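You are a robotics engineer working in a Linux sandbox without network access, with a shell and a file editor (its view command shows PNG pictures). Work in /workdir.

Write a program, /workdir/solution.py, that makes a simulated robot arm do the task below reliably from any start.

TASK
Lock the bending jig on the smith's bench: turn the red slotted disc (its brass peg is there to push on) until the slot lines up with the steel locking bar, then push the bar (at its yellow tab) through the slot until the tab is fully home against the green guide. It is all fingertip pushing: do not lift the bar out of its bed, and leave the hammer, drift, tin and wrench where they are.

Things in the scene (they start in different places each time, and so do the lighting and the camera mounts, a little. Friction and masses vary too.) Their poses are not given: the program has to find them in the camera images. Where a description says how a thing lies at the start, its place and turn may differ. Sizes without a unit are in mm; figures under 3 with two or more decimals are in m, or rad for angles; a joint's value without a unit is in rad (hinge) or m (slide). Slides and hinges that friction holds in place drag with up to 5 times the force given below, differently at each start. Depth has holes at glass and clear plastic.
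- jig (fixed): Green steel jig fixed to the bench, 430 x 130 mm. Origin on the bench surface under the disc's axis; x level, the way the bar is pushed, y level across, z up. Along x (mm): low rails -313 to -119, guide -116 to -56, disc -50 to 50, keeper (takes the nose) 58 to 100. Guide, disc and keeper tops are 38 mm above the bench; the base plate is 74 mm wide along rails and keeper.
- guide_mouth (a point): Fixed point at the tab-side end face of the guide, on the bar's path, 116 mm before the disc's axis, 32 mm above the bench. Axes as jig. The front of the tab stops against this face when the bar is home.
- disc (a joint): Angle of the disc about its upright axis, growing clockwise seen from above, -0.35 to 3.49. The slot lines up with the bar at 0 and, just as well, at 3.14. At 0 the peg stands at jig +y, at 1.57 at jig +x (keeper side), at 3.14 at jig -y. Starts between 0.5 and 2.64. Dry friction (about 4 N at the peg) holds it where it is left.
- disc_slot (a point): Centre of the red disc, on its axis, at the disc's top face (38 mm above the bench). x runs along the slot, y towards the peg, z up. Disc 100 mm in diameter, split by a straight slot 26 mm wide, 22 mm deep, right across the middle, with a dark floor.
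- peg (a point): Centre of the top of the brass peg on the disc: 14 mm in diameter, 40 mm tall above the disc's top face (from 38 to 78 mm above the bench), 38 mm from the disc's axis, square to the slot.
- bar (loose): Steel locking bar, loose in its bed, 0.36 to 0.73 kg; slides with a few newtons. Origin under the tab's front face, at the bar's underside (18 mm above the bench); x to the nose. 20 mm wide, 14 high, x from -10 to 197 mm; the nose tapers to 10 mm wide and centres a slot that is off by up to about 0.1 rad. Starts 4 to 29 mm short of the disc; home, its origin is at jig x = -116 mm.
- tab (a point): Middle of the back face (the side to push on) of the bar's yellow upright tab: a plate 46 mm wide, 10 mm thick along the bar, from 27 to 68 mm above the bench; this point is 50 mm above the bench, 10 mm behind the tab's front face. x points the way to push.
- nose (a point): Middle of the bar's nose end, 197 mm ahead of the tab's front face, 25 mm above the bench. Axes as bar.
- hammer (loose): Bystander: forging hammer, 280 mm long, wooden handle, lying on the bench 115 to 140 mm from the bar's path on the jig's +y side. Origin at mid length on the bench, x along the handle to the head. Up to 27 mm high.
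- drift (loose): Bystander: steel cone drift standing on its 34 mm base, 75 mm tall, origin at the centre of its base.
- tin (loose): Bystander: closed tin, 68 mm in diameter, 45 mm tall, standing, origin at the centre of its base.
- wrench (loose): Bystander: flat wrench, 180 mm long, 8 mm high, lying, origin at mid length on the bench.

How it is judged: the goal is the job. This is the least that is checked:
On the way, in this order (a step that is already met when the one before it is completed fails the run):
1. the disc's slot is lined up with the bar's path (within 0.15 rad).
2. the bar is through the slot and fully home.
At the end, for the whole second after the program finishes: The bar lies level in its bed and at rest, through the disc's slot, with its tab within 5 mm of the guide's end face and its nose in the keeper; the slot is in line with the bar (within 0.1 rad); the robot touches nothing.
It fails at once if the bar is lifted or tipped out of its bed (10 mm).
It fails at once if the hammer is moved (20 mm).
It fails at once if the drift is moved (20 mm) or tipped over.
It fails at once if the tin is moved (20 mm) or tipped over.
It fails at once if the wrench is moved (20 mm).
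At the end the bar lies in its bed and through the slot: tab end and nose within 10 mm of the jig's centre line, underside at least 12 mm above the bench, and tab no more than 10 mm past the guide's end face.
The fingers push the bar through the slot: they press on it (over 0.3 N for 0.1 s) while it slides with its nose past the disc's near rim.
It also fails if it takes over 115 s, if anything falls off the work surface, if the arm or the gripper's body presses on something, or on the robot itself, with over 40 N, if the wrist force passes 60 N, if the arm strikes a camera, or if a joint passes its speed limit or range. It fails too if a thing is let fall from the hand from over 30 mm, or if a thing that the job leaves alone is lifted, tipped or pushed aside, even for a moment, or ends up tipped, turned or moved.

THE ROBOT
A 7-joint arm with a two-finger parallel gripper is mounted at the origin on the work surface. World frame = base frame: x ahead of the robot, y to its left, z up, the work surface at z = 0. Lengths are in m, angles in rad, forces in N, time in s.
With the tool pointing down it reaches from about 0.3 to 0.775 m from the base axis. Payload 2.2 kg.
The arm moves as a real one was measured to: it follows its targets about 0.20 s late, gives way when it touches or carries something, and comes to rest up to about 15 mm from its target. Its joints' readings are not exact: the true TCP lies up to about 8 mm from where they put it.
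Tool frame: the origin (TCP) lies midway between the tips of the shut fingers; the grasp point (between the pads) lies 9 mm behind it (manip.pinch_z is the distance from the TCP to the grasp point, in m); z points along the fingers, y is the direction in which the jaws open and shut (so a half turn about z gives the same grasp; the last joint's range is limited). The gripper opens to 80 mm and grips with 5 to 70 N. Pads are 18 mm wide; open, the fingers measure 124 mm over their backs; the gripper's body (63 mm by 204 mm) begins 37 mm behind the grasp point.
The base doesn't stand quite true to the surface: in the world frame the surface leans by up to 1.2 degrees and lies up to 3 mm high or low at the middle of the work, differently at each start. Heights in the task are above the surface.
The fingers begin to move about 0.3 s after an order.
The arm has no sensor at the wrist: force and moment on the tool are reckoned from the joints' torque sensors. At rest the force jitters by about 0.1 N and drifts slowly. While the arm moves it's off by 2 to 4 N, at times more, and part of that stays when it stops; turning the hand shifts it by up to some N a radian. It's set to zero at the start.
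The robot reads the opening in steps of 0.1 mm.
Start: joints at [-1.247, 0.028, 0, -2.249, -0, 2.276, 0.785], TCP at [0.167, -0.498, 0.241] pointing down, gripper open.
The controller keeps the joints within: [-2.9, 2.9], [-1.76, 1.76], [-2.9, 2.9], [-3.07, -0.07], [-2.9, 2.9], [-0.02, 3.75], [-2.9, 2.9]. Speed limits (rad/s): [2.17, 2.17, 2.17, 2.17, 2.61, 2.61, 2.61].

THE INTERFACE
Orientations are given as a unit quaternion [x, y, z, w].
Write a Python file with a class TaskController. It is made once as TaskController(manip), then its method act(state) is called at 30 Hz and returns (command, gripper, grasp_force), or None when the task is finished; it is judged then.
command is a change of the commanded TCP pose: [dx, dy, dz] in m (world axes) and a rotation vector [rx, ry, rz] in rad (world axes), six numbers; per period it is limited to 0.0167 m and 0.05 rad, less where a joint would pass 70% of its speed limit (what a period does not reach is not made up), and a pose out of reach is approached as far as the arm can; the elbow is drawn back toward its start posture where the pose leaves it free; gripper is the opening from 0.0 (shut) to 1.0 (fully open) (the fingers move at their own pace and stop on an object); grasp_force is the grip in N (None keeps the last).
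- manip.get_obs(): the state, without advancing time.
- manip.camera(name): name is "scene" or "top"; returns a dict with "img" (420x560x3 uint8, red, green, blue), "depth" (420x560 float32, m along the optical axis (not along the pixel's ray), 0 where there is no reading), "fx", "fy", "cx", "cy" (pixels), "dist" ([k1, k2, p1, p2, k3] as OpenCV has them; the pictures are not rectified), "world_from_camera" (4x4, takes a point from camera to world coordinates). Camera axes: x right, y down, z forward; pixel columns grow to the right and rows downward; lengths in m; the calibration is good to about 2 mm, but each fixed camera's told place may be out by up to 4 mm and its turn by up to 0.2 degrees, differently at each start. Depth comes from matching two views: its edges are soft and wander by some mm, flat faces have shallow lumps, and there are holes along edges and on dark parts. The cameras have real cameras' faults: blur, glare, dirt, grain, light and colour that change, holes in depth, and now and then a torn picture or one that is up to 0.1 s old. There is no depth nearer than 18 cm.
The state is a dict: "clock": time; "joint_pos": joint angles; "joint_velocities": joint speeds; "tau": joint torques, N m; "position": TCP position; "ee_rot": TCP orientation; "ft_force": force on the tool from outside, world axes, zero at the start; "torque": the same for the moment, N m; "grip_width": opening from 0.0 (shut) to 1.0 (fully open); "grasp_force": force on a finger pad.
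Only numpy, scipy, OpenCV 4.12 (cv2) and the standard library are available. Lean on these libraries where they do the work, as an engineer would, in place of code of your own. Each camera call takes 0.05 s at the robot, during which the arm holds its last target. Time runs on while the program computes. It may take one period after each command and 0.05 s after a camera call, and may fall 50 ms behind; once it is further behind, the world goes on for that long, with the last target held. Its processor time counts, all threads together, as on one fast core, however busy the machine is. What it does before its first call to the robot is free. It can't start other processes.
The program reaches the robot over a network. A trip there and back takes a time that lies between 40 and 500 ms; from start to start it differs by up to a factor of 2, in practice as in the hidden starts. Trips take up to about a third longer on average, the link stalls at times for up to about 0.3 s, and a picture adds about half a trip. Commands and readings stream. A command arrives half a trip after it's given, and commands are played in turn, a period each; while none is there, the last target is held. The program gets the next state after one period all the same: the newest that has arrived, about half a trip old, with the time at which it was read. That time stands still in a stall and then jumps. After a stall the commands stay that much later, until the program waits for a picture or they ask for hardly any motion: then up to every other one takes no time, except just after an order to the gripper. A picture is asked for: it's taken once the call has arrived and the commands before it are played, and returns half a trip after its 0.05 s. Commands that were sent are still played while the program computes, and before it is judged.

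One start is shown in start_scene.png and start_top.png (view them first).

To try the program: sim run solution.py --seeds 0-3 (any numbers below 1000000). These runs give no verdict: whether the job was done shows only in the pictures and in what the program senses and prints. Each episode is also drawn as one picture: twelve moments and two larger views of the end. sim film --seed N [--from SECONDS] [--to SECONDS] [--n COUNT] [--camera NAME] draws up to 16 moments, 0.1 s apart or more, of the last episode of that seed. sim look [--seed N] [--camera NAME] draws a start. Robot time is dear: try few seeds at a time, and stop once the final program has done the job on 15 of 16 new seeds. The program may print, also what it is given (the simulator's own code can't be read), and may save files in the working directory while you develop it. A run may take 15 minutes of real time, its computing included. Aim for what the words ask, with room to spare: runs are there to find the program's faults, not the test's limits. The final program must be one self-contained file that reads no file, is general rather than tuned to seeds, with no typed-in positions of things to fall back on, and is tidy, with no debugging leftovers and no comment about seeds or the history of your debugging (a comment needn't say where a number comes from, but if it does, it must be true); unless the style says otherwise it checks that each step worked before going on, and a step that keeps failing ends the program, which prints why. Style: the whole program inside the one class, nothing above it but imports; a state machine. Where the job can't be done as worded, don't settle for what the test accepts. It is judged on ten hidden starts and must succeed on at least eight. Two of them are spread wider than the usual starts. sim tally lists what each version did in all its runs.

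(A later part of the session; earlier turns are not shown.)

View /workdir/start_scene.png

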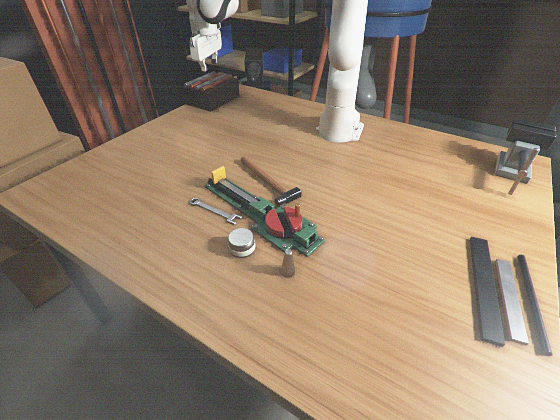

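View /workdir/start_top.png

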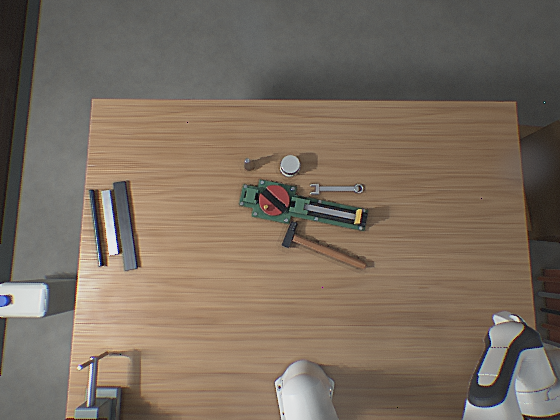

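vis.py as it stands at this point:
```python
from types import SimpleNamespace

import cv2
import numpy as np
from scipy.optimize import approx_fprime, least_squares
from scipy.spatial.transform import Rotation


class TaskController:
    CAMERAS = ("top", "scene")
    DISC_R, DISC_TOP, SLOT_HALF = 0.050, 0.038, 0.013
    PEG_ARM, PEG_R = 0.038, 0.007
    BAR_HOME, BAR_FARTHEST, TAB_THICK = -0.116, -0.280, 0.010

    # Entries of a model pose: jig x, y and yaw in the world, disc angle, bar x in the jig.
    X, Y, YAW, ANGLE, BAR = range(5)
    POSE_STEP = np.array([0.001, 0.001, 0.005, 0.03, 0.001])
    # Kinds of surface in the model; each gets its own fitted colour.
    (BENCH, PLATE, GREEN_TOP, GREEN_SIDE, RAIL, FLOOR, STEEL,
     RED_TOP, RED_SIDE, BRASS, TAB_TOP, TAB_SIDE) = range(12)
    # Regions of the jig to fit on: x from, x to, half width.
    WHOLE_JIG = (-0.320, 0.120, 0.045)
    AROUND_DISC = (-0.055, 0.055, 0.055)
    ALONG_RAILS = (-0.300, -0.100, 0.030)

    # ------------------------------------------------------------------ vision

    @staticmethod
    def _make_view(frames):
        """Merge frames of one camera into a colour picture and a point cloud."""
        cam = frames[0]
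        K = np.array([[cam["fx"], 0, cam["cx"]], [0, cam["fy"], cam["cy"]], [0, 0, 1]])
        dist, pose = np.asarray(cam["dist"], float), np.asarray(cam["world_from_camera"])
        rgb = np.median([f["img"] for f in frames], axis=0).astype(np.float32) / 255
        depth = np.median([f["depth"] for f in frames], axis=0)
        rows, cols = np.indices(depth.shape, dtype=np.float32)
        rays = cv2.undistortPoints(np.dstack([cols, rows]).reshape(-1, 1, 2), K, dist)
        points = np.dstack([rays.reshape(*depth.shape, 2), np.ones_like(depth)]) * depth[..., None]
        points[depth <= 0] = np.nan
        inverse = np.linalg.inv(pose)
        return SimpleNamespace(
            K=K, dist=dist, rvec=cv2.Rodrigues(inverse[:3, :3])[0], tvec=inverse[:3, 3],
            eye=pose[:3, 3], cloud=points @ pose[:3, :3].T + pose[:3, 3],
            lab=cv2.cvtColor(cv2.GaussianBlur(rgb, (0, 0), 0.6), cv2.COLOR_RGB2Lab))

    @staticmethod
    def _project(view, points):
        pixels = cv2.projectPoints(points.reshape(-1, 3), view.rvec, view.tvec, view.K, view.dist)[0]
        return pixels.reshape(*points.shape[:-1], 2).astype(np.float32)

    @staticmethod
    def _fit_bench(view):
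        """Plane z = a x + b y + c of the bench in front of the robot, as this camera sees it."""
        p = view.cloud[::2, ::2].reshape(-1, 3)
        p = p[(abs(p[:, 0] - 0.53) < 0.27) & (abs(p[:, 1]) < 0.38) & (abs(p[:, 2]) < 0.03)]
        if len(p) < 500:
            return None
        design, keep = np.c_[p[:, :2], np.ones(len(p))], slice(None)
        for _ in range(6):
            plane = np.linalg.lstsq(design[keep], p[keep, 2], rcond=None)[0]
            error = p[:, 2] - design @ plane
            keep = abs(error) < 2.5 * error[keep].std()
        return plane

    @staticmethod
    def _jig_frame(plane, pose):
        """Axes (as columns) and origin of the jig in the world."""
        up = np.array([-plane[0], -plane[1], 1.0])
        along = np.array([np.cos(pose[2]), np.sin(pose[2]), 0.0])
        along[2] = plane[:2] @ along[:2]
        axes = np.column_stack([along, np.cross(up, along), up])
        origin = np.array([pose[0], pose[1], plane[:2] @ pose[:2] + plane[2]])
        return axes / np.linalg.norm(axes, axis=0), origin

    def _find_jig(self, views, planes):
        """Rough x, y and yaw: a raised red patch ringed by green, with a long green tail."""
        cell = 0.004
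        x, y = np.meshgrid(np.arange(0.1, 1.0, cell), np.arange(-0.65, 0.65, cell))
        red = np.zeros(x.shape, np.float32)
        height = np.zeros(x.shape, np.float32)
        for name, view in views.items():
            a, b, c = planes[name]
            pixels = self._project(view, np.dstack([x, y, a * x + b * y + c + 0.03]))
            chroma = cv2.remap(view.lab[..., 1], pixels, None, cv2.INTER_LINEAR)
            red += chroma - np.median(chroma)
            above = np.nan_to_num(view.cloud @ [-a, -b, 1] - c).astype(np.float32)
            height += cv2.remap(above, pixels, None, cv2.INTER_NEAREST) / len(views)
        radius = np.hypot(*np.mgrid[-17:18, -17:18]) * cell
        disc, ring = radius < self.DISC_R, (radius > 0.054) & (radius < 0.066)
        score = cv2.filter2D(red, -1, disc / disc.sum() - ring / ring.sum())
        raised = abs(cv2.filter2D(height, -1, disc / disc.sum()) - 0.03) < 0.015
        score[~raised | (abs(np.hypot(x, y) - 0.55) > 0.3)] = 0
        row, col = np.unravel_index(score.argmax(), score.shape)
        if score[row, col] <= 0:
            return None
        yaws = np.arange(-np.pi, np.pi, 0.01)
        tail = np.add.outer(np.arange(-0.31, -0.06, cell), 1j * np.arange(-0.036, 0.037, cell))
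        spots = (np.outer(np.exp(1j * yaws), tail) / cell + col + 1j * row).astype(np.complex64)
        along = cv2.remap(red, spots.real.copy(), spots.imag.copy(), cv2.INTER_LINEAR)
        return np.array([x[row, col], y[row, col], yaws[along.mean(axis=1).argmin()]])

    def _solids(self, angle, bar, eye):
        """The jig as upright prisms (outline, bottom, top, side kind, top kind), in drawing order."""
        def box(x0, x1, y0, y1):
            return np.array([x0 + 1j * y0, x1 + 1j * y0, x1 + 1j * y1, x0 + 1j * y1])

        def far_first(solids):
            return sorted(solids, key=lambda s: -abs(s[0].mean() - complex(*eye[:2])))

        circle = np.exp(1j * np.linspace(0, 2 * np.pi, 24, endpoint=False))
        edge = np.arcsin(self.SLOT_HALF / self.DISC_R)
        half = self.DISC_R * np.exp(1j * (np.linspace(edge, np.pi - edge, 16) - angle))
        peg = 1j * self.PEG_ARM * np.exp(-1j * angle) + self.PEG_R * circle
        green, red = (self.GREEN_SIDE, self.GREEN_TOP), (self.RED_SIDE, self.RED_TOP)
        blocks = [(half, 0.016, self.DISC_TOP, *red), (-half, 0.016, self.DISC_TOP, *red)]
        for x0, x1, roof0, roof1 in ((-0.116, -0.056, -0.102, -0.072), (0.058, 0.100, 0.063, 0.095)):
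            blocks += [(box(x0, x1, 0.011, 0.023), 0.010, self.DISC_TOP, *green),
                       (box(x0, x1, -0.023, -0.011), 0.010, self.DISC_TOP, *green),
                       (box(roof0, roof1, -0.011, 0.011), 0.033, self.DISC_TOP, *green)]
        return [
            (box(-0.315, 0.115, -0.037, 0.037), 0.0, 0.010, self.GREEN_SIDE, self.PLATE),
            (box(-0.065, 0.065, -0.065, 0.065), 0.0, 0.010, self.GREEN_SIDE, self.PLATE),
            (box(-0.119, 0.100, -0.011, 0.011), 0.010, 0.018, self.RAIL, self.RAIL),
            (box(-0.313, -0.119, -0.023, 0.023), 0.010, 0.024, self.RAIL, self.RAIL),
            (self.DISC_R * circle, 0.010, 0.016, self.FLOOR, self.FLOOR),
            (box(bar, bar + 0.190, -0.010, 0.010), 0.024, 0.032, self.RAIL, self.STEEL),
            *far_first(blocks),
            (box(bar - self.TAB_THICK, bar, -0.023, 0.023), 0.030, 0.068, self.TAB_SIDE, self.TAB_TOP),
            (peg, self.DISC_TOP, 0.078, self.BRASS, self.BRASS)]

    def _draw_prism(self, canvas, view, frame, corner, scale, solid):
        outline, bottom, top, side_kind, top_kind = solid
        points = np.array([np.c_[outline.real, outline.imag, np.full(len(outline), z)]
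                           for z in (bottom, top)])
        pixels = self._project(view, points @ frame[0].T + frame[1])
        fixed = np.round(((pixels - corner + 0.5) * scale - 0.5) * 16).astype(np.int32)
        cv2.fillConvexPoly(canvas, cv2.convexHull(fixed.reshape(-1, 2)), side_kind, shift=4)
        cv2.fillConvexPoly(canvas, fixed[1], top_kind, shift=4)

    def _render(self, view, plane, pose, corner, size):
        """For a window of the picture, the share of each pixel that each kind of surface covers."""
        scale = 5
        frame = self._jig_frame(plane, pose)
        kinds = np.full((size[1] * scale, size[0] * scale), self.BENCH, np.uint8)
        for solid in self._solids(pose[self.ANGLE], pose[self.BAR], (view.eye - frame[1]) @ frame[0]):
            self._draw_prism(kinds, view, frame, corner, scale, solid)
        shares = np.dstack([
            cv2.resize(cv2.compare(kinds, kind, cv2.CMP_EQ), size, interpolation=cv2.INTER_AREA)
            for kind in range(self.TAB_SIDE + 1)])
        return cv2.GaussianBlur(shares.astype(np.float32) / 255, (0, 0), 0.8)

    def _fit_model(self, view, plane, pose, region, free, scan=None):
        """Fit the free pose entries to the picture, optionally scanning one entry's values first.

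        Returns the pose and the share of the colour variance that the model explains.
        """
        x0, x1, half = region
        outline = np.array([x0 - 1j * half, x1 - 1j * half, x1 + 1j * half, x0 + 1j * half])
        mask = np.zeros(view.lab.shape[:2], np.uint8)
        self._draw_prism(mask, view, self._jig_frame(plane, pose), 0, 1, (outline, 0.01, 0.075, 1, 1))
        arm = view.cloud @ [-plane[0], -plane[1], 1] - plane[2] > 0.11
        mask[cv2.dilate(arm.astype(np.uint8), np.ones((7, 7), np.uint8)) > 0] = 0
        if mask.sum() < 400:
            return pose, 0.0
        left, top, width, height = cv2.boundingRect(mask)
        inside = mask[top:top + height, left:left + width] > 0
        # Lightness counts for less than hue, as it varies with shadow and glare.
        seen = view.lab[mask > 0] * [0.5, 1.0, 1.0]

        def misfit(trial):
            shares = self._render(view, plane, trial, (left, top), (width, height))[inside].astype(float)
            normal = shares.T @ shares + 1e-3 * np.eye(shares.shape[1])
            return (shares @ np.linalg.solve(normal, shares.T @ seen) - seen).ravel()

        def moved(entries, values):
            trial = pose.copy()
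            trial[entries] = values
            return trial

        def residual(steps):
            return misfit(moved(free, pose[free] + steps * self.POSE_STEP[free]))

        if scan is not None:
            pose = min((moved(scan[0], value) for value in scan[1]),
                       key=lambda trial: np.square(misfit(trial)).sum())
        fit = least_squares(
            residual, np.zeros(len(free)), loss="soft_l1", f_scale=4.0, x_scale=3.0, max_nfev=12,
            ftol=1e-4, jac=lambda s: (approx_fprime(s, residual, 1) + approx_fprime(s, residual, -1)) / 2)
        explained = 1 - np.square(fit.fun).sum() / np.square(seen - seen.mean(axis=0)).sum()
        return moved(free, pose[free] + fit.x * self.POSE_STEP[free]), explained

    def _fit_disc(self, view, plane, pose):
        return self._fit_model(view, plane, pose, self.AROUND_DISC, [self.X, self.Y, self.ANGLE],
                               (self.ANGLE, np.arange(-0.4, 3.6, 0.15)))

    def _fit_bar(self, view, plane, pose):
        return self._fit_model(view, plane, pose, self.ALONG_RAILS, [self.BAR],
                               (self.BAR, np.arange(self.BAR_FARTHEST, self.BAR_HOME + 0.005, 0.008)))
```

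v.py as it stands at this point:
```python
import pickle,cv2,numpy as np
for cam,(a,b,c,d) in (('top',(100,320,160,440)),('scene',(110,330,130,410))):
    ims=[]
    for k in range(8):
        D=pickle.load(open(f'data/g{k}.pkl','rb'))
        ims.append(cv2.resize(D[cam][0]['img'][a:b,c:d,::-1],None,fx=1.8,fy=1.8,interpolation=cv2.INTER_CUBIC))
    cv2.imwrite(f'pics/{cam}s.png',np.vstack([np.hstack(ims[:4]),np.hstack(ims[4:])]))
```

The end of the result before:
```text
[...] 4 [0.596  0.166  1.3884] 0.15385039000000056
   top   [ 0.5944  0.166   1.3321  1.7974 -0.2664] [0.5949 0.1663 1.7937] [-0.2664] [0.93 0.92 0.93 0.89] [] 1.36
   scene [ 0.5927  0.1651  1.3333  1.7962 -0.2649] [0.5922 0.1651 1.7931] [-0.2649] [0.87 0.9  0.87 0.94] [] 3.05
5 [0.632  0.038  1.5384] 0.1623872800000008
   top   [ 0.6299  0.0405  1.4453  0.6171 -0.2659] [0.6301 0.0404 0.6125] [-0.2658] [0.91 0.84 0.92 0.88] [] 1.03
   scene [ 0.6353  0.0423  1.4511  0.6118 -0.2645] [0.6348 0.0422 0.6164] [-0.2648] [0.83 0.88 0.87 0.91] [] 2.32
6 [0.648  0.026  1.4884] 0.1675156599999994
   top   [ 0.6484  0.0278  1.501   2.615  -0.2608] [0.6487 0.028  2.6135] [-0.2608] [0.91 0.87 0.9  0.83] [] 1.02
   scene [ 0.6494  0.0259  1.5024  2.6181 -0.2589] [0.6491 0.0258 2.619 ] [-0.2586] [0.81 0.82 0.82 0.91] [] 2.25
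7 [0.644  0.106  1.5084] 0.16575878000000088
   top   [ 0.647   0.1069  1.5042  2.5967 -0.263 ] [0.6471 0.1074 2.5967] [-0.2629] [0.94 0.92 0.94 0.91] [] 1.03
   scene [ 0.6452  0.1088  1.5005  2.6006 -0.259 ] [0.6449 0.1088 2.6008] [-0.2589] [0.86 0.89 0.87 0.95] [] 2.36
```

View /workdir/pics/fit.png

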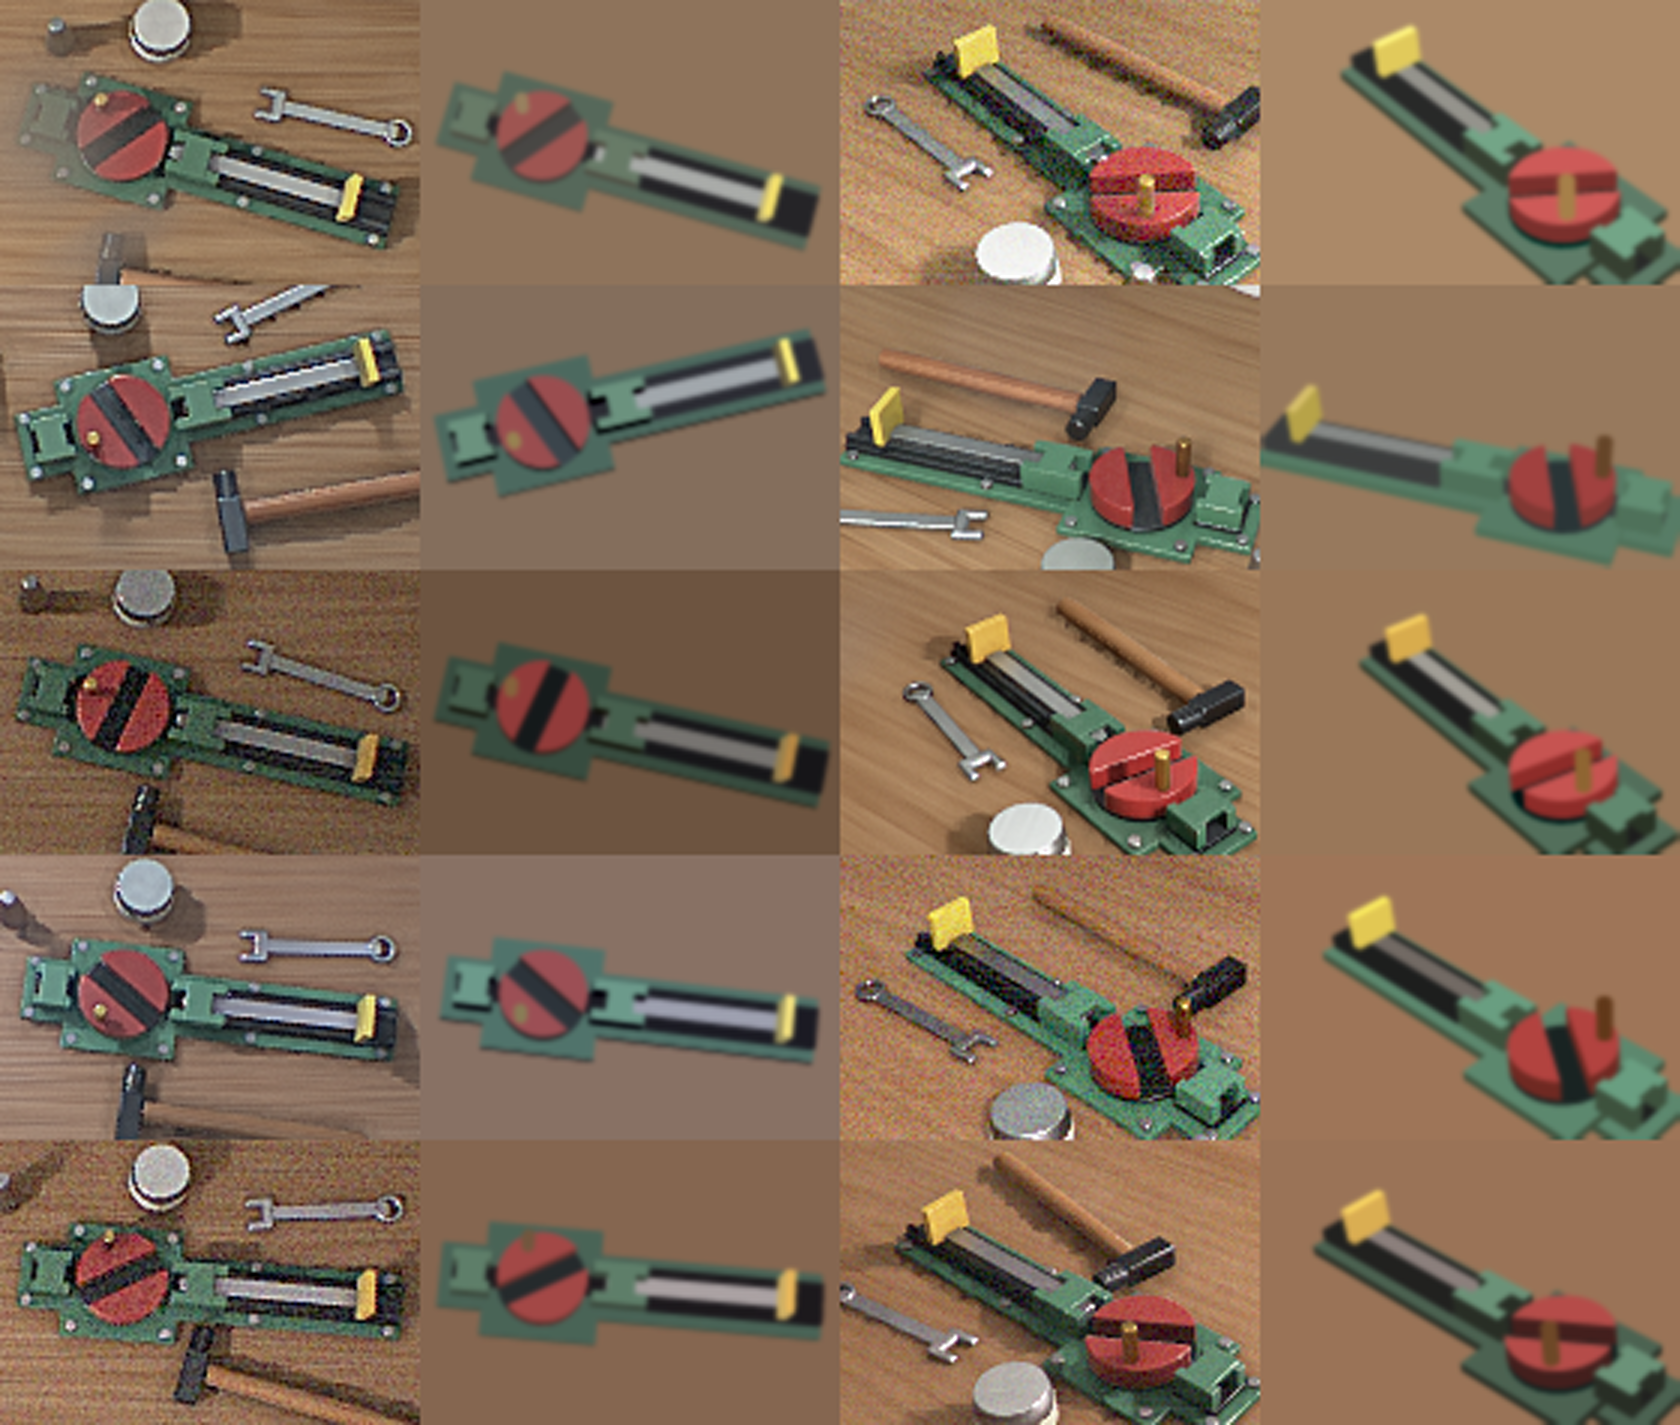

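```bash
cd /workdir; python3 - <<'E'
v=open('vis.py').read()
vision=v[v.index('    # ------------------------------------------------------------------ vision'):v.index('    def _fit_disc')]
vision=vision.replace('''        along = cv2.remap(red, spots.real.copy(), spots.imag.copy(), cv2.INTER_LINEAR)
        return np.array([x[row, col], y[row, col], yaws[along.mean(axis=1).argmin()]])''','''        jig_like = np.clip(-red / 25, 0, 1) + np.clip(height / 0.025, 0, 1)
        along = cv2.remap(jig_like, spots.real.copy(), spots.imag.copy(), cv2.INTER_LINEAR)
        return np.array([x[row, col], y[row, col], yaws[along.mean(axis=1).argmax()]])''').replace("ringed by green, with a long green tail","ringed by green, with a long raised tail")
head='''from collections import deque
from types import SimpleNamespace

import cv2
import numpy as np
from scipy.optimize import approx_fprime, least_squares
from scipy.spatial.transform import Rotation


class TaskController:
    """Lock the bending jig by fingertip pushing.

    survey -> reach_peg -> turn_disc -> check_disc -> reach_tab -> push_bar -> check_bar -> done

    A check that is not met leads back to its reach state; a step that keeps failing leads to
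    "failed". Each state is a generator that yields one command per period and returns the name
    of the next state. The jig is measured by fitting a drawn model of it to both cameras.
    Lengths are in m, angles in rad, forces in N.
    """

    PERIOD = 1 / 30
    TIME_LIMIT = 110.0
    CAMERAS = ("top", "scene")

    # The jig, in its own frame.
    DISC_R, DISC_TOP, SLOT_HALF = 0.050, 0.038, 0.013
    PEG_ARM, PEG_R = 0.038, 0.007
    BAR_HOME, BAR_FARTHEST, TAB_THICK = -0.116, -0.280, 0.010

    # The hand pushes with the side of its nearly shut fingers.
    OPENING, GRIP_FORCE = 0.06, 50.0
    FINGER_HALF = 0.009
    PEG_HEIGHT, TAB_HEIGHT, TRAVEL_HEIGHT = 0.056, 0.049, 0.115
    CLEARANCE = 0.014

    # Force limits, reckoned from the reading before the move.
    LANDING_FORCE, TURN_FORCE, HOME_FORCE, JAM_FORCE = 10.0, 35.0, 12.0, 22.0

    # The first stroke stops short, to learn where the fingers really are before the last one.
    FIRST_STROKE_SHORT = 0.15
    SLOT_GOOD, SLOT_USABLE, HOME_GOOD = 0.035, 0.07, 0.003
    MAX_SURVEYS, MAX_STROKES, MAX_PUSHES = 3, 5, 3

    # Entries of a model pose: jig x, y and yaw in the world, disc angle, bar x in the jig.
    X, Y, YAW, ANGLE, BAR = range(5)
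    POSE_STEP = np.array([0.001, 0.001, 0.005, 0.03, 0.001])
    # Kinds of surface in the model; each gets its own fitted colour.
    (BENCH, PLATE, GREEN_TOP, GREEN_SIDE, RAIL, FLOOR, STEEL,
     RED_TOP, RED_SIDE, BRASS, TAB_TOP, TAB_SIDE) = range(12)
    # Regions of the jig to fit on: x from, x to, half width.
    WHOLE_JIG = (-0.320, 0.120, 0.045)
    AROUND_DISC = (-0.055, 0.055, 0.055)
    ALONG_RAILS = (-0.300, -0.100, 0.030)
    GOOD_FIT = 0.65

    def __init__(self, manip):
        self.manip = manip
        self.states = {
            "survey": self._survey, "reach_peg": self._reach_peg, "turn_disc": self._turn_disc,
            "check_disc": self._check_disc, "reach_tab": self._reach_tab,
            "push_bar": self._push_bar, "check_bar": self._check_bar}
        self.state = "survey"
        self.running = self._survey()
        self.obs = None
        self.surveys = self.strokes = self.pushes = 0

        self.planes, self.poses = {}, {}    # bench and model pose as each camera sees them
        self.axes = self.origin = None      # the jig's frame in the world
        self.angle = self.bar = None        # disc angle and bar x as last measured
        self.stroke = None
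        self.hand_error = np.zeros(3)       # true minus reported fingertip place, jig axes

        self.target = self.target_rot = None    # pose commanded so far
        self.place = self.yaw = None            # pose wanted
        self.trim = np.zeros(3)                 # added to the wanted place to make up for sag
        self.lag = 1.0                          # from a command until its effect is read
        self.rest_force = np.zeros(3)

    def act(self, state):
        self.obs = state
        if self.target is None:
            self.target = np.array(state["position"], float)
            self.target_rot = Rotation.from_quat(state["ee_rot"])
            self.place = self.target.copy()
            self.yaw = np.arctan2(*self.target_rot.apply([1, 0, 0])[1::-1])
        if self.state in self.states and state["clock"] > self.TIME_LIMIT:
            self.state = self._fail(f"out of time in {self.state}")
        while self.state in self.states:
            try:
                return next(self.running), self.OPENING, self.GRIP_FORCE
            except StopIteration as end:
                self.state = end.value
                if self.state in self.states:
                    self.running = self.states[self.state]()
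        return None

    def _say(self, text):
        print(f"[{self.obs['clock']:5.1f} s] {text}")

    def _fail(self, reason):
        self._say(f"giving up: {reason}")
        return "failed"

    # ------------------------------------------------------------------ states

    def _survey(self):
        """Find the bench, the jig, the disc's angle and the bar while the arm is out of view."""
        self.surveys += 1
        views = self._take_views(3)
        yield self._command()
        self.planes = {name: self._fit_bench(view) for name, view in views.items()}
        views = {name: view for name, view in views.items() if self.planes[name] is not None}
        rough = self._find_jig(views, self.planes)
        fits = {}
        if rough is not None:
            for name, view in views.items():
                pose = np.r_[rough, np.pi / 2, self.BAR_FARTHEST + 0.016]
                pose, _ = self._fit_disc(view, self.planes[name], pose, 0.3, np.pi - 0.3)
                fits[name] = self._fit_model(view, self.planes[name], pose, self.WHOLE_JIG, list(range(5)))
        last_try = self.surveys >= self.MAX_SURVEYS
        self.poses = self._trusted(fits, [0.02, 0.02, 0.03, 0.08, 0.01], last_try)
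        print("DBG", fits, rough)
        if not self.poses:
            return self._fail("the jig was not found in the pictures") if last_try else "survey"
        pose = np.mean(list(self.poses.values()), axis=0)
        plane = np.mean([self.planes[name] for name in self.poses], axis=0)
        self.axes, self.origin = self._jig_frame(plane, pose)
        self.angle, self.bar = pose[self.ANGLE], pose[self.BAR]
        self._say(f"jig at ({pose[0]:.3f}, {pose[1]:.3f}), yaw {pose[2]:.2f}; disc at {self.angle:.2f}")
        return "reach_peg"

    def _reach_peg(self):
        """Plan a stroke towards the nearer lined-up angle and set the fingers down behind the peg."""
        if self.strokes >= self.MAX_STROKES:
            return self._fail(f"the slot is still {self._slot_error():+.2f} rad out of line")
        self.strokes += 1
        way = -np.sign(self._slot_error())
        end = self.angle - self._slot_error()
        if self.strokes == 1:
            end -= way * self.FIRST_STROKE_SHORT
        start, heading = self._behind_peg(self.angle, way)
        yaw = self._choose_yaw(start, heading, self.angle - end)
        self.stroke = SimpleNamespace(way=way, end=end, yaw=yaw, reached=None)
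        if (yield from self._land(start - self.CLEARANCE * heading, yaw)):
            return "turn_disc"
        self._say("touched something on the way down to the peg")
        self.hand_error += 0.006 * heading
        yield from self._rise()
        return "check_disc"

    def _turn_disc(self):
        """Push the peg round its circle, turning the hand so that it stays square to the motion."""
        stroke = self.stroke
        start, _ = self._behind_peg(self.angle, stroke.way)
        end, heading = self._behind_peg(stroke.end, stroke.way)
        sweep = stroke.end - self.angle
        angles = self.angle + sweep * self._ramp(abs(sweep) * self.PEG_ARM / 0.018)
        lead_in = self._line(self.place, start, 0.02)
        places = np.vstack([lead_in, [self._behind_peg(a, stroke.way)[0] for a in angles]])
        yaws = stroke.yaw - np.r_[np.zeros(len(lead_in)), angles - self.angle]
        free = yield from self._follow(places, yaws, self.TURN_FORCE)
        yield from self._settle()
        for _ in range(4):
            short = (end - self.obs["position"]) @ self.axes @ heading
            print("DBG short", round(short*1e3,1), np.round((self.obs["position"]-end)@self.axes*1e3,1), np.round(self.trim@self.axes*1e3,1), np.round(self._load()@self.axes,1))
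            if not free or short < 0.0005:
                break
            free = yield from self._nudge(min(short, 0.010) * self.axes @ heading, self.TURN_FORCE)
            yield from self._settle()
        if free:
            short = (end - self.obs["position"]) @ self.axes @ heading
            stroke.reached = stroke.end - stroke.way * short / self.PEG_ARM
        else:
            self._say("the peg resists too much")
            heading = self._behind_peg(self.angle + stroke.yaw - self.yaw, stroke.way)[1]
        yield from self._back_off(heading)
        return "check_disc"

    def _check_disc(self):
        """Measure the slot, and learn from it how far the fingers were from their reported place."""
        yield from self._stand_aside(0.0)
        stroke = self.stroke
        low, high = sorted([self.angle, stroke.end])
        angle = self._measure(self.ANGLE, 0.04, lambda *seen: self._fit_disc(*seen, low - 0.5, high + 0.5))
        if angle is None:
            return self._fail("the disc can't be made out")
        moved, self.angle = abs(angle - self.angle) > 0.02, angle
        error = abs(self._slot_error())
        self._say(f"slot {self._slot_error():+.3f} rad out of line")
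        if stroke.reached is not None:
            heading = self._behind_peg(stroke.end, stroke.way)[1]
            ahead = (angle - stroke.reached) * stroke.way * self.PEG_ARM
            print("DBG ahead", round(ahead*1e3,1), stroke, self.hand_error)
            if ahead > -self.CLEARANCE:
                self.hand_error += (ahead if moved else min(ahead, 0) - 0.001) * heading
            else:
                self._say("the fingers slipped off the peg")
                outward = np.array([np.sin(angle), np.cos(angle), 0.0])
                self.hand_error += 0.006 * self.strokes * (-1) ** self.strokes * outward
        if error < self.SLOT_GOOD or (error < self.SLOT_USABLE and self.strokes >= 3):
            return "reach_tab"
        return "reach_peg"

    def _reach_tab(self):
        """Set the fingers down behind the tab."""
        if self.pushes >= self.MAX_PUSHES:
            return self._fail(f"the bar is still {1000 * (self.BAR_HOME - self.bar):.0f} mm short of home")
        self.pushes += 1
        forward = np.array([1.0, 0.0, 0.0])
        start = self._behind_tab(self.bar - self.CLEARANCE)
        if (yield from self._land(start, self._choose_yaw(start, forward, 0.0))):
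            return "push_bar"
        self._say("touched something on the way down to the tab")
        self.hand_error += [0.004, 0.0, -0.004]
        yield from self._rise()
        return "reach_tab"

    def _push_bar(self):
        """Slide the bar most of the way, then creep on until the guide stops it."""
        forward = np.array([1.0, 0.0, 0.0])
        near = self._behind_tab(max(self.BAR_HOME - 0.012, self.bar - self.CLEARANCE))
        if (yield from self._follow(self._line(self.place, near, 0.035), self.yaw, self.JAM_FORCE)):
            print("DBG near", np.round((self.obs["position"]-self._behind_tab(self.BAR_HOME))@self.axes*1e3,1), np.round(self._load()@self.axes,1))
            creep = np.linspace(near, self._behind_tab(self.BAR_HOME + 0.030), round(5.0 / self.PERIOD))
            yield from self._follow(creep, self.yaw, self.HOME_FORCE + 4.0 * (self.pushes - 1))
            yield from self._settle()
        print("DBG home", np.round((self.obs["position"]-self._behind_tab(self.BAR_HOME))@self.axes*1e3,1), np.round((self.place-self._behind_tab(self.BAR_HOME))@self.axes*1e3,1), np.round(self._load()@self.axes,1))
        yield from self._back_off(forward)
        return "check_bar"

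    def _check_bar(self):
        """Confirm in the pictures that the tab is home."""
        yield from self._stand_aside(self.BAR_HOME)
        bar = self._measure(self.BAR, 0.005, self._fit_bar)
        if bar is None:
            return self._fail("the tab can't be made out")
        self.bar = bar
        self._say(f"tab {1000 * (self.BAR_HOME - bar):.1f} mm from the guide")
        if self.BAR_HOME - bar > self.HOME_GOOD:
            return "reach_tab"
        self._say("the jig is locked")
        return "done"

    # ---------------------------------------------------------------- geometry

    def _slot_error(self):
        return (self.angle + np.pi / 2) % np.pi - np.pi / 2

    def _to_world(self, point):
        """The TCP reading at which the fingertips truly are at this point of the jig."""
        return self.origin + self.axes @ (point - self.hand_error)

    def _behind_peg(self, angle, way):
        """TCP place that just touches the peg at this angle, and the push direction in jig axes."""
        peg = np.array([self.PEG_ARM * np.sin(angle), self.PEG_ARM * np.cos(angle), self.PEG_HEIGHT])
        heading = way * np.array([np.cos(angle), -np.sin(angle), 0.0])
        return self._to_world(peg - (self.PEG_R + self.FINGER_HALF) * heading), heading

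    def _behind_tab(self, bar):
        """TCP place that just touches the tab when the bar is at this x."""
        return self._to_world(np.array([bar - self.TAB_THICK - self.FINGER_HALF, 0.0, self.TAB_HEIGHT]))

    def _choose_yaw(self, place, heading, sweep):
        """The nearest hand yaw square to a push that leaves the last joint room for the sweep."""
        world = self.axes @ heading
        yaws = np.arctan2(world[1], world[0]) + np.pi * np.arange(-2, 3)
        last_joint = np.pi / 4 + np.arctan2(place[1], place[0]) - np.array([yaws, yaws + sweep])
        excess = np.maximum(abs(last_joint).max(axis=0) - 2.1, 0)
        return yaws[np.argmin(abs(yaws - self.yaw) + 20 * excess)]

    # ------------------------------------------------------------------ motion

    def _command(self):
        """The step from the pose commanded so far towards the wanted one."""
        wanted = Rotation.from_euler("xz", [np.pi, self.yaw])
        shift = self.place + self.trim - self.target
        turn = (wanted * self.target_rot.inv()).as_rotvec()
        shift *= 0.015 / max(np.linalg.norm(shift), 0.015)
        turn *= 0.045 / max(np.linalg.norm(turn), 0.045)
        self.target = self.target + shift
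        self.target_rot = Rotation.from_rotvec(turn) * self.target_rot
        return np.r_[shift, turn]

    def _load(self):
        return self.obs["ft_force"] - self.rest_force

    def _ramp(self, seconds):
        """Fractions from 0 to 1, one per period, starting and ending gently."""
        steps = round(max(seconds, 0.2) / self.PERIOD)
        speed = np.convolve(np.ones(steps), np.ones(min(steps, 12)))
        return np.cumsum(speed) / speed.sum()

    def _line(self, start, end, speed):
        return start + np.outer(self._ramp(np.linalg.norm(end - start) / speed), end - start)

    def _glide(self, place, yaw, speed):
        """Move through free space."""
        start, start_yaw = self.place, self.yaw
        for part in self._ramp(max(np.linalg.norm(place - start) / speed, abs(yaw - start_yaw) / 1.1)):
            self.place = start + part * (place - start)
            self.yaw = start_yaw + part * (yaw - start_yaw)
            yield self._command()

    def _follow(self, places, yaws, force_limit):
        """Run along a path, trimming out sideways error. False if the force limit cut it short."""
        yaws = np.broadcast_to(yaws, len(places))
        for step, (self.place, self.yaw) in enumerate(zip(places, yaws)):
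            if np.linalg.norm(self._load()) > force_limit:
                return False
            errors = places[:step + 1] - self.obs["position"]
            nearest = errors[np.linalg.norm(errors, axis=1).argmin()]
            self.trim = np.clip(self.trim + 0.5 * self.PERIOD / self.lag * nearest, -0.03, 0.03)
            yield self._command()
        return True

    def _nudge(self, shift, force_limit):
        """Add to the trim gradually. False if the force limit cut it short."""
        for self.trim in self._line(self.trim, self.trim + shift, 0.02):
            if np.linalg.norm(self._load()) > force_limit:
                return False
            yield self._command()
        return True

    def _settle(self):
        """Hold until the commands have taken effect and the arm stands still."""
        start = self.obs["clock"]
        recent = deque(maxlen=7)
        while self.obs["clock"] < start + self.lag + 1.5:
            if not recent or self.obs["clock"] > recent[-1]["clock"]:
                recent.append(self.obs)
            drift = np.linalg.norm(self.obs["position"] - recent[0]["position"])
            if self.obs["clock"] > start + self.lag and drift < 0.0003:
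                return
            yield self._command()

    def _above(self, place):
        return place + self.axes[:, 2] * (self.TRAVEL_HEIGHT - (place - self.origin) @ self.axes[:, 2])

    def _land(self, place, yaw):
        """Go over a place and down to it. False if the fingers touch something on the way."""
        self.trim = np.zeros(3)
        yield from self._glide(self._above(place), yaw, 0.25)
        yield from self._settle()
        self.rest_force = np.array(self.obs["ft_force"])
        print("DBG hover", np.round((self.obs["position"]-self.place)@self.axes*1e3,1), np.round(self.obs["joint_pos"],2))
        self.trim += 0.7 * np.clip(self.place - self.obs["position"], -0.02, 0.02)
        if not (yield from self._follow(self._line(self.place, place, 0.04), yaw, self.LANDING_FORCE)):
            return False
        yield from self._settle()
        print("DBG landed", np.round((self.obs["position"]-self.place)@self.axes*1e3,1), np.round(self._load()@self.axes,1), round(self.obs["clock"],1))
        if np.linalg.norm(self._load()) > self.LANDING_FORCE:
            return False
        self.rest_force = np.array(self.obs["ft_force"])
        return True

    def _rise(self):
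        yield from self._glide(self._above(self.place), self.yaw, 0.12)

    def _back_off(self, heading):
        """Take the fingers straight back from what they push, then up."""
        back = self.axes @ heading
        pressed = max((self.place + self.trim - self.obs["position"]) @ back, 0.0)
        yield from self._glide(self.place - (pressed + 0.010) * back, self.yaw, 0.04)
        yield from self._rise()

    def _stand_aside(self, jig_x):
        """Swing the arm away so that both cameras see this part of the jig."""
        spot = self.origin + jig_x * self.axes[:, 0]
        bearing = np.arctan2(spot[1], spot[0])
        aside = np.array([0.55 * np.cos(bearing - 0.6), 0.55 * np.sin(bearing - 0.6), 0.15])
        turn = bearing - 0.6 - np.arctan2(self.place[1], self.place[0])
        yield from self._glide(aside, self.yaw + turn, 0.25)
        yield from self._settle()

    # --------------------------------------------------------------- measuring

    def _take_views(self, count):
        """Picture both cameras count times; how long that takes also tells the link's delay."""
        frames = {name: [] for name in self.CAMERAS}
        clocks = []
        for _ in range(count):
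            for name in self.CAMERAS:
                frames[name].append(self.manip.camera(name))
                clocks.append(self.manip.get_obs()["clock"])
        if count > 1:
            self.lag = float(np.clip(np.median(np.diff(clocks)) / 1.5 + 0.35, 0.4, 1.2))
        return {name: self._make_view(frames[name]) for name in self.CAMERAS}

    def _trusted(self, fits, tolerance, last_try):
        """The fitted values of both cameras if they agree; on the last try, else, the better one."""
        good = {name: value for name, (value, quality) in fits.items() if quality > self.GOOD_FIT}
        if len(good) == len(self.CAMERAS) and np.all(np.ptp(list(good.values()), axis=0) < tolerance):
            return good
        if good and last_try:
            best = max(good, key=lambda name: fits[name][1])
            return {best: good[best]}
        return {}

    def _measure(self, entry, tolerance, fit):
        """One entry of the model pose from fresh pictures, or None if it can't be made out."""
        for count in (1, 3):
            views = self._take_views(count)
            fits = {}
            for name, pose in self.poses.items():
                pose, quality = fit(views[name], self.planes[name], pose)
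                fits[name] = pose[entry], quality
            print("DBG", {k: np.round(v,4).tolist() for k,v in fits.items()})
            values = self._trusted(fits, tolerance, last_try=count > 1)
            if values:
                return float(np.mean(list(values.values())))
        return None

    def _fit_disc(self, view, plane, pose, low, high):
        return self._fit_model(view, plane, pose, self.AROUND_DISC, [self.X, self.Y, self.ANGLE],
                               (self.ANGLE, np.arange(low, high, 0.15)))

    def _fit_bar(self, view, plane, pose):
        return self._fit_model(view, plane, pose, self.ALONG_RAILS, [self.BAR],
                               (self.BAR, np.arange(self.BAR_FARTHEST, self.BAR_HOME + 0.005, 0.008)))

'''
open('solution.py','w').write((head+vision).rstrip()+'\n')
E
python3 - <<'E'
import re
s=open('/workdir/solution.py').read()
s=s.replace("start - self.CLEARANCE * heading, yaw","start - self.CLEARANCE * self.axes @ heading, yaw")
open('/workdir/solution.py','w').write(s)
E
cat > tc.py <<'E'
import pickle,numpy as np
from solution import TaskController
s=TaskController(None)
for k in range(8):
    D=pickle.load(open(f'data/g{k}.pkl','rb'))
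    V={c:s._make_view(D[c][:3]) for c in s.CAMERAS};P={c:s._fit_bench(V[c]) for c in V}
    print(s._find_jig(V,P))
E
python3 tc.py; sim run solution.py --seeds 0-1
```

```text
[0.612      0.078      1.28840735]
[0.504      0.094      1.82840735]
[0.588      0.018      1.33840735]
[ 0.592      -0.01        1.60840735]
[0.596      0.166      1.32840735]
[0.632      0.038      1.42840735]
[0.648      0.026      1.48840735]
[0.644      0.106      1.50840735]
seed 0: ran (111.62 s, 3.48 s of it while the program computed)
  peaks (forces smoothed over 0.04 s; joint_speed as a share of its limit): {'wrist_N': 18.02, 'joint_speed': 0.29}
  printed:
    DBG {'top': (array([ 0.61213307,  0.07960577,  1.29720737,  2.24139348, -0.25264356]), np.float64(0.8359213072316427)), 'scene': (array([ 0.61650723,  0.08074023,  1.29886126,  2.22969026, -0.24984063]), np.float64(0.8767807784789888))} [0.612      0.078      1.28840735]
    [  3.1 s] jig at (0.614, 0.080), yaw 1.30; disc at 2.24
    DBG hover [-1.2  0.8 -5.9] [ 0.02  0.54  0.19 -1.87 -0.15  2.4  -1.12]
    DBG landed [-2.   4.   5.9] [ 2.  -1.6 -0.7] 13.2
    DBG short 25.8 [23.4 18.3  0.9] [ 2.6 -4.1 -1.7] [ 8.9 17.7  0.8]
    DBG short 25.2 [22.9 17.5  1. ] [-7.3 -5.6 -1.7] [11.6 16.1  0.2]
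    DBG short 20.1 [18.5 12.3  1.1] [-17.2  -7.1  -1.7] [16.3 12.6 -0.9]
    DBG short 12.1 [11.3  5.7  1.1] [-27.1  -8.5  -1.7] [18.9  9.5 -2.1]
    DBG {'top': [2.9414, 0.8513], 'scene': [2.955, 0.8437]}
    [ 29.1 s] slot -0.193 rad out of line
    DBG ahead -0.2 namespace(way=np.float64(1.0), end=np.float64(2.991592653589793), yaw=np.float64(2.2041373819292636), reached=np.float64(2.952457976710046)) [0. 0. 0.]
    DBG hover [-1.3  3.4 -0.8] [ 0.06  0.57  0.11 -1.79 -0.07  2.37 -0.49]
    DBG landed [-0.2  0.1  1.5] [-1.8 -1.1 -0. ] 36.3
    DBG short 8.5 [ 8.5 -0.1  0.7] [ 3.3 -4.3 -1.3] [ 4.5 -0.7 -1.3]
    DBG short 8.4 [ 8.4 -0.2  0.7] [-5.2 -4.3 -1.3] [ 7.1  0.5 -1.2]
    DBG short 8.1 [ 8.1 -0.3  0.6] [-13.6  -4.3  -1.3] [10.4  3.3  2.3]
    DBG short 8.0 [ 8.  -0.4  0.6] [-21.7  -4.3  -1.3] [13.6  3.3  2.6]
    DBG {'top': [2.9696, 0.8491], 'scene': [2.9822, 0.8736]}
    [ 50.3 s] slot -0.166 rad out of line
    DBG ahead 0.5 namespace(way=np.float64(1.0), end=3.141592653589793, yaw=np.float64(1.491424754621224), reached=np.float64(2.9631435594113666)) [1.59488830e-04 2.41043791e-05 0.00000000e+00]
    DBG hover [-1.5  3.3 -0.8] [ 0.05  0.58  0.12 -1.79 -0.08  2.37 -0.45]
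    DBG landed [-0.1  0.2  1.6] [-1.8  0.5  0.2] 57.5
    DBG short 6.9 [ 6.9 -1.   0.7] [ 3.4 -4.4 -1.2] [ 5.3  0.1 -2.3]
    DBG short 6.8 [ 6.8 -1.1  0.7] [-3.5 -4.4 -1.2] [ 6.5  0.5 -2.3]
    DBG short 6.6 [ 6.6 -1.2  0.5] [-10.4  -4.4  -1.2] [9.1 2.8 0.6]
    DBG short 6.4 [ 6.4 -1.3  0.5] [-17.   -4.4  -1.2] [11.8  3.6  1.7]
    DBG {'top': [2.9761, 0.8493], 'scene': [2.9863, 0.8704]}
    [ 70.6 s] slot -0.160 rad out of line
    DBG ahead 0.2 namespace(way=np.float64(1.0), end=3.141592653589793, yaw=np.float64(1.4637425512470021), reached=np.float64(2.9749858114472043)) [-3.25017094e-04  2.41043791e-05  0.00000000e+00]
    DBG hover [-1.3  3.4 -0.8] [ 0.04  0.58  0.12 -1.79 -0.08  2.37 -0.45]
    DBG landed [-0.1  0.2  1.7] [-0.   0.  -0.2] 77.9
    DBG short 7.9 [ 7.9 -0.7  0.8] [ 3.4 -4.8 -1.3] [ 3.6  0.3 -0.3]
    DBG short 7.8 [ 7.8 -0.9  0.8] [-4.5 -4.8 -1.3] [ 5.7  1.  -0.1]
    DBG short 7.6 [ 7.6 -1.   0.6] [-12.3  -4.8  -1.3] [8.5 3.5 3.4]
    DBG short 7.4 [ 7.4 -1.   0.6] [-19.8  -4.8  -1.3] [11.9  3.9  3.8]
    DBG {'top': [2.9728, 0.8502], 'scene': [2.9847, 0.8661]}
    [ 91.5 s] slot -0.163 rad out of line
    DBG ahead 1.1 namespace(way=np.float64(1.0), end=3.141592653589793, yaw=np.float64(1.4584710256446098), reached=np.float64(2.9500458767995212)) [6.74982906e-04 2.41043791e-05 0.00000000e+00]
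    DBG hover [-1.5  3.3 -0.8] [ 0.05  0.57  0.12 -1.79 -0.08  2.37 -0.45]
    DBG landed [-0.1  0.2  1.8] [ 1.2 -1.6  1.7] 98.5
    DBG short 8.9 [ 8.9 -0.4  1. ] [ 3.4 -4.4 -1.2] [3.7 2.8 0.3]
    DBG short 8.8 [ 8.8 -0.5  1. ] [-5.5 -4.4 -1.2] [5.8 3.8 1. ]
    DBG short 8.5 [ 8.5 -0.6  0.9] [-14.3  -4.4  -1.2] [9.  6.6 4.2]
    DBG short 8.4 [ 8.4 -0.7  0.9] [-22.8  -4.4  -1.2] [12.5  5.9  3.6]
    [110.0 s] giving up: out of time in check_disc
seed 1: ran (111.8 s, 2.63 s of it while the program computed)
  peaks (forces smoothed over 0.04 s; joint_speed as a share of its limit): {'wrist_N': 25.18, 'joint_speed': 0.23}
  printed:
    DBG {'top': (array([ 0.50193102,  0.09769784,  1.8218183 ,  1.17136174, -0.26406929]), np.float64(0.8937062610818465)), 'scene': (array([ 0.51147102,  0.09593395,  1.82489761,  1.17974128, -0.26405447]), np.float64(0.8818644694556931))} [0.504      0.094      1.82840735]
    [  4.4 s] jig at (0.507, 0.097), yaw 1.82; disc at 1.18
    DBG hover [-0.9  2.3 -3.8] [ 0.04  0.28  0.23 -2.31 -0.13  2.59  0.52]
    DBG landed [0.2 2.2 4.4] [ 0.6 -0.1  0.1] 14.1
    DBG short 29.9 [ 25.7 -30.1  -3.6] [-0.3 -4.   3.4] [12.9 -6.8 -6.1]
    DBG short 29.4 [ 25.3 -29.3  -3.6] [-10.2  -2.6   3.4] [16.1 -6.6 -6.4]
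    DBG short 25.1 [ 22.  -22.1  -3.7] [-20.   -1.1   3.4] [20.  -3.3 -4.4]
    DBG short 16.3 [ 14.6 -12.4  -3.8] [-29.9   0.4   3.4] [22.1  1.2 -2.4]
    DBG {'top': [0.5137, 0.9193], 'scene': [0.5321, 0.9229]}
    [ 32.8 s] slot +0.523 rad out of line
    DBG ahead -4.3 namespace(way=np.float64(-1.0), end=np.float64(0.15), yaw=np.float64(0.6479097523844706), reached=np.float64(0.4107421350938031)) [0. 0. 0.]
    DBG hover [-0.3  5.7  0.9] [ 0.13  0.19  0.13 -2.42 -0.03  2.6  -0.23]
    DBG landed [-0.1 -1.5  0.5] [1.9 1.1 0.1] 40.5
    DBG short 19.7 [ 19.7 -13.9  -2.8] [ 2.5 -3.3 -0.5] [ 6.3 -3.  -0.9]
    DBG short 19.5 [ 19.5 -13.7  -2.8] [-7.5 -3.3 -0.5] [10.8 -2.4 -0.7]
    DBG short 19.3 [ 19.3 -13.7  -2.7] [-17.5  -3.3  -0.5] [15.2 -1.7 -0.3]
    DBG short 19.0 [ 19.  -13.7  -2.7] [-27.5  -3.3  -0.5] [19.5 -1.1  0.6]
    DBG {'top': [0.2223, 0.9146], 'scene': [0.25, 0.9284]}
    [ 57.0 s] slot +0.236 rad out of line
    DBG ahead -0.1 namespace(way=np.float64(-1.0), end=0.0, yaw=np.float64(1.3005124940782644), reached=np.float64(0.234002703464366)) [ 0.00421454 -0.00063696  0.        ]
    DBG hover [-0.1  2.1  1.6] [ 0.1   0.17  0.14 -2.45 -0.03  2.6  -0.54]
    DBG landed [-0.   2.1 -0.1] [-0.9 -2.1  0.1] 64.6
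    DBG short 9.1 [ 9.1 -4.9 -0.6] [-0.1 -4.8 -1.5] [4.7 3.9 1.6]
    DBG short 8.8 [ 8.8 -4.8 -0.6] [-9.2 -4.8 -1.5] [8.3 5.2 3.3]
    DBG short 8.6 [ 8.6 -4.8 -0.7] [-18.   -4.8  -1.5] [12.5  6.5  5.6]
    DBG short 8.4 [ 8.4 -4.8 -0.6] [-26.6  -4.8  -1.5] [16.3  6.9  6.1]
    DBG {'top': [0.2219, 0.9154], 'scene': [0.25, 0.9287]}
    [ 79.7 s] slot +0.236 rad out of line
    DBG ahead -0.7 namespace(way=np.float64(-1.0), end=-5.551115123125783e-17, yaw=np.float64(1.5872278470377792), reached=np.float64(0.21729094780457797)) [ 0.00429645 -0.00063696  0.        ]
    DBG hover [-0.   1.9  1.6] [ 0.1   0.17  0.14 -2.45 -0.03  2.6  -0.54]
    DBG landed [-0.   2.5 -0.2] [-0.7  2.   1.2] 87.4
    DBG short 10.9 [10.9 -4.5 -0.8] [-0.2 -4.9 -1.5] [6.6 1.4 1.7]
    DBG short 10.6 [10.6 -4.4 -0.8] [-10.2  -4.9  -1.5] [10.6  2.   3.5]
    DBG short 10.3 [10.3 -4.4 -0.8] [-20.2  -4.9  -1.5] [15.1  3.2  6. ]
    DBG short 10.1 [10.1 -4.4 -0.8] [-30.2  -4.9  -1.5] [19.6  3.9  7. ]
    DBG {'top': [0.2206, 0.9128], 'scene': [0.2482, 0.9273]}
    [103.0 s] slot +0.234 rad out of line
    DBG ahead 0.9 namespace(way=np.float64(-1.0), end=5.551115123125783e-17, yaw=np.float64(1.5874415018485617), reached=np.float64(0.2568434019334768)) [ 0.0060053  -0.00063696  0.        ]
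    DBG hover [-0.1  1.8  1.6] [ 0.1   0.17  0.14 -2.45 -0.03  2.6  -0.54]
    [110.0 s] giving up: out of time in reach_peg
seed 0 drawn, picture: /workdir/pics/film_12_0.png
seed 1 drawn, picture: /workdir/pics/film_12_1.png
2 run
```

View /workdir/pics/film_12_1.png

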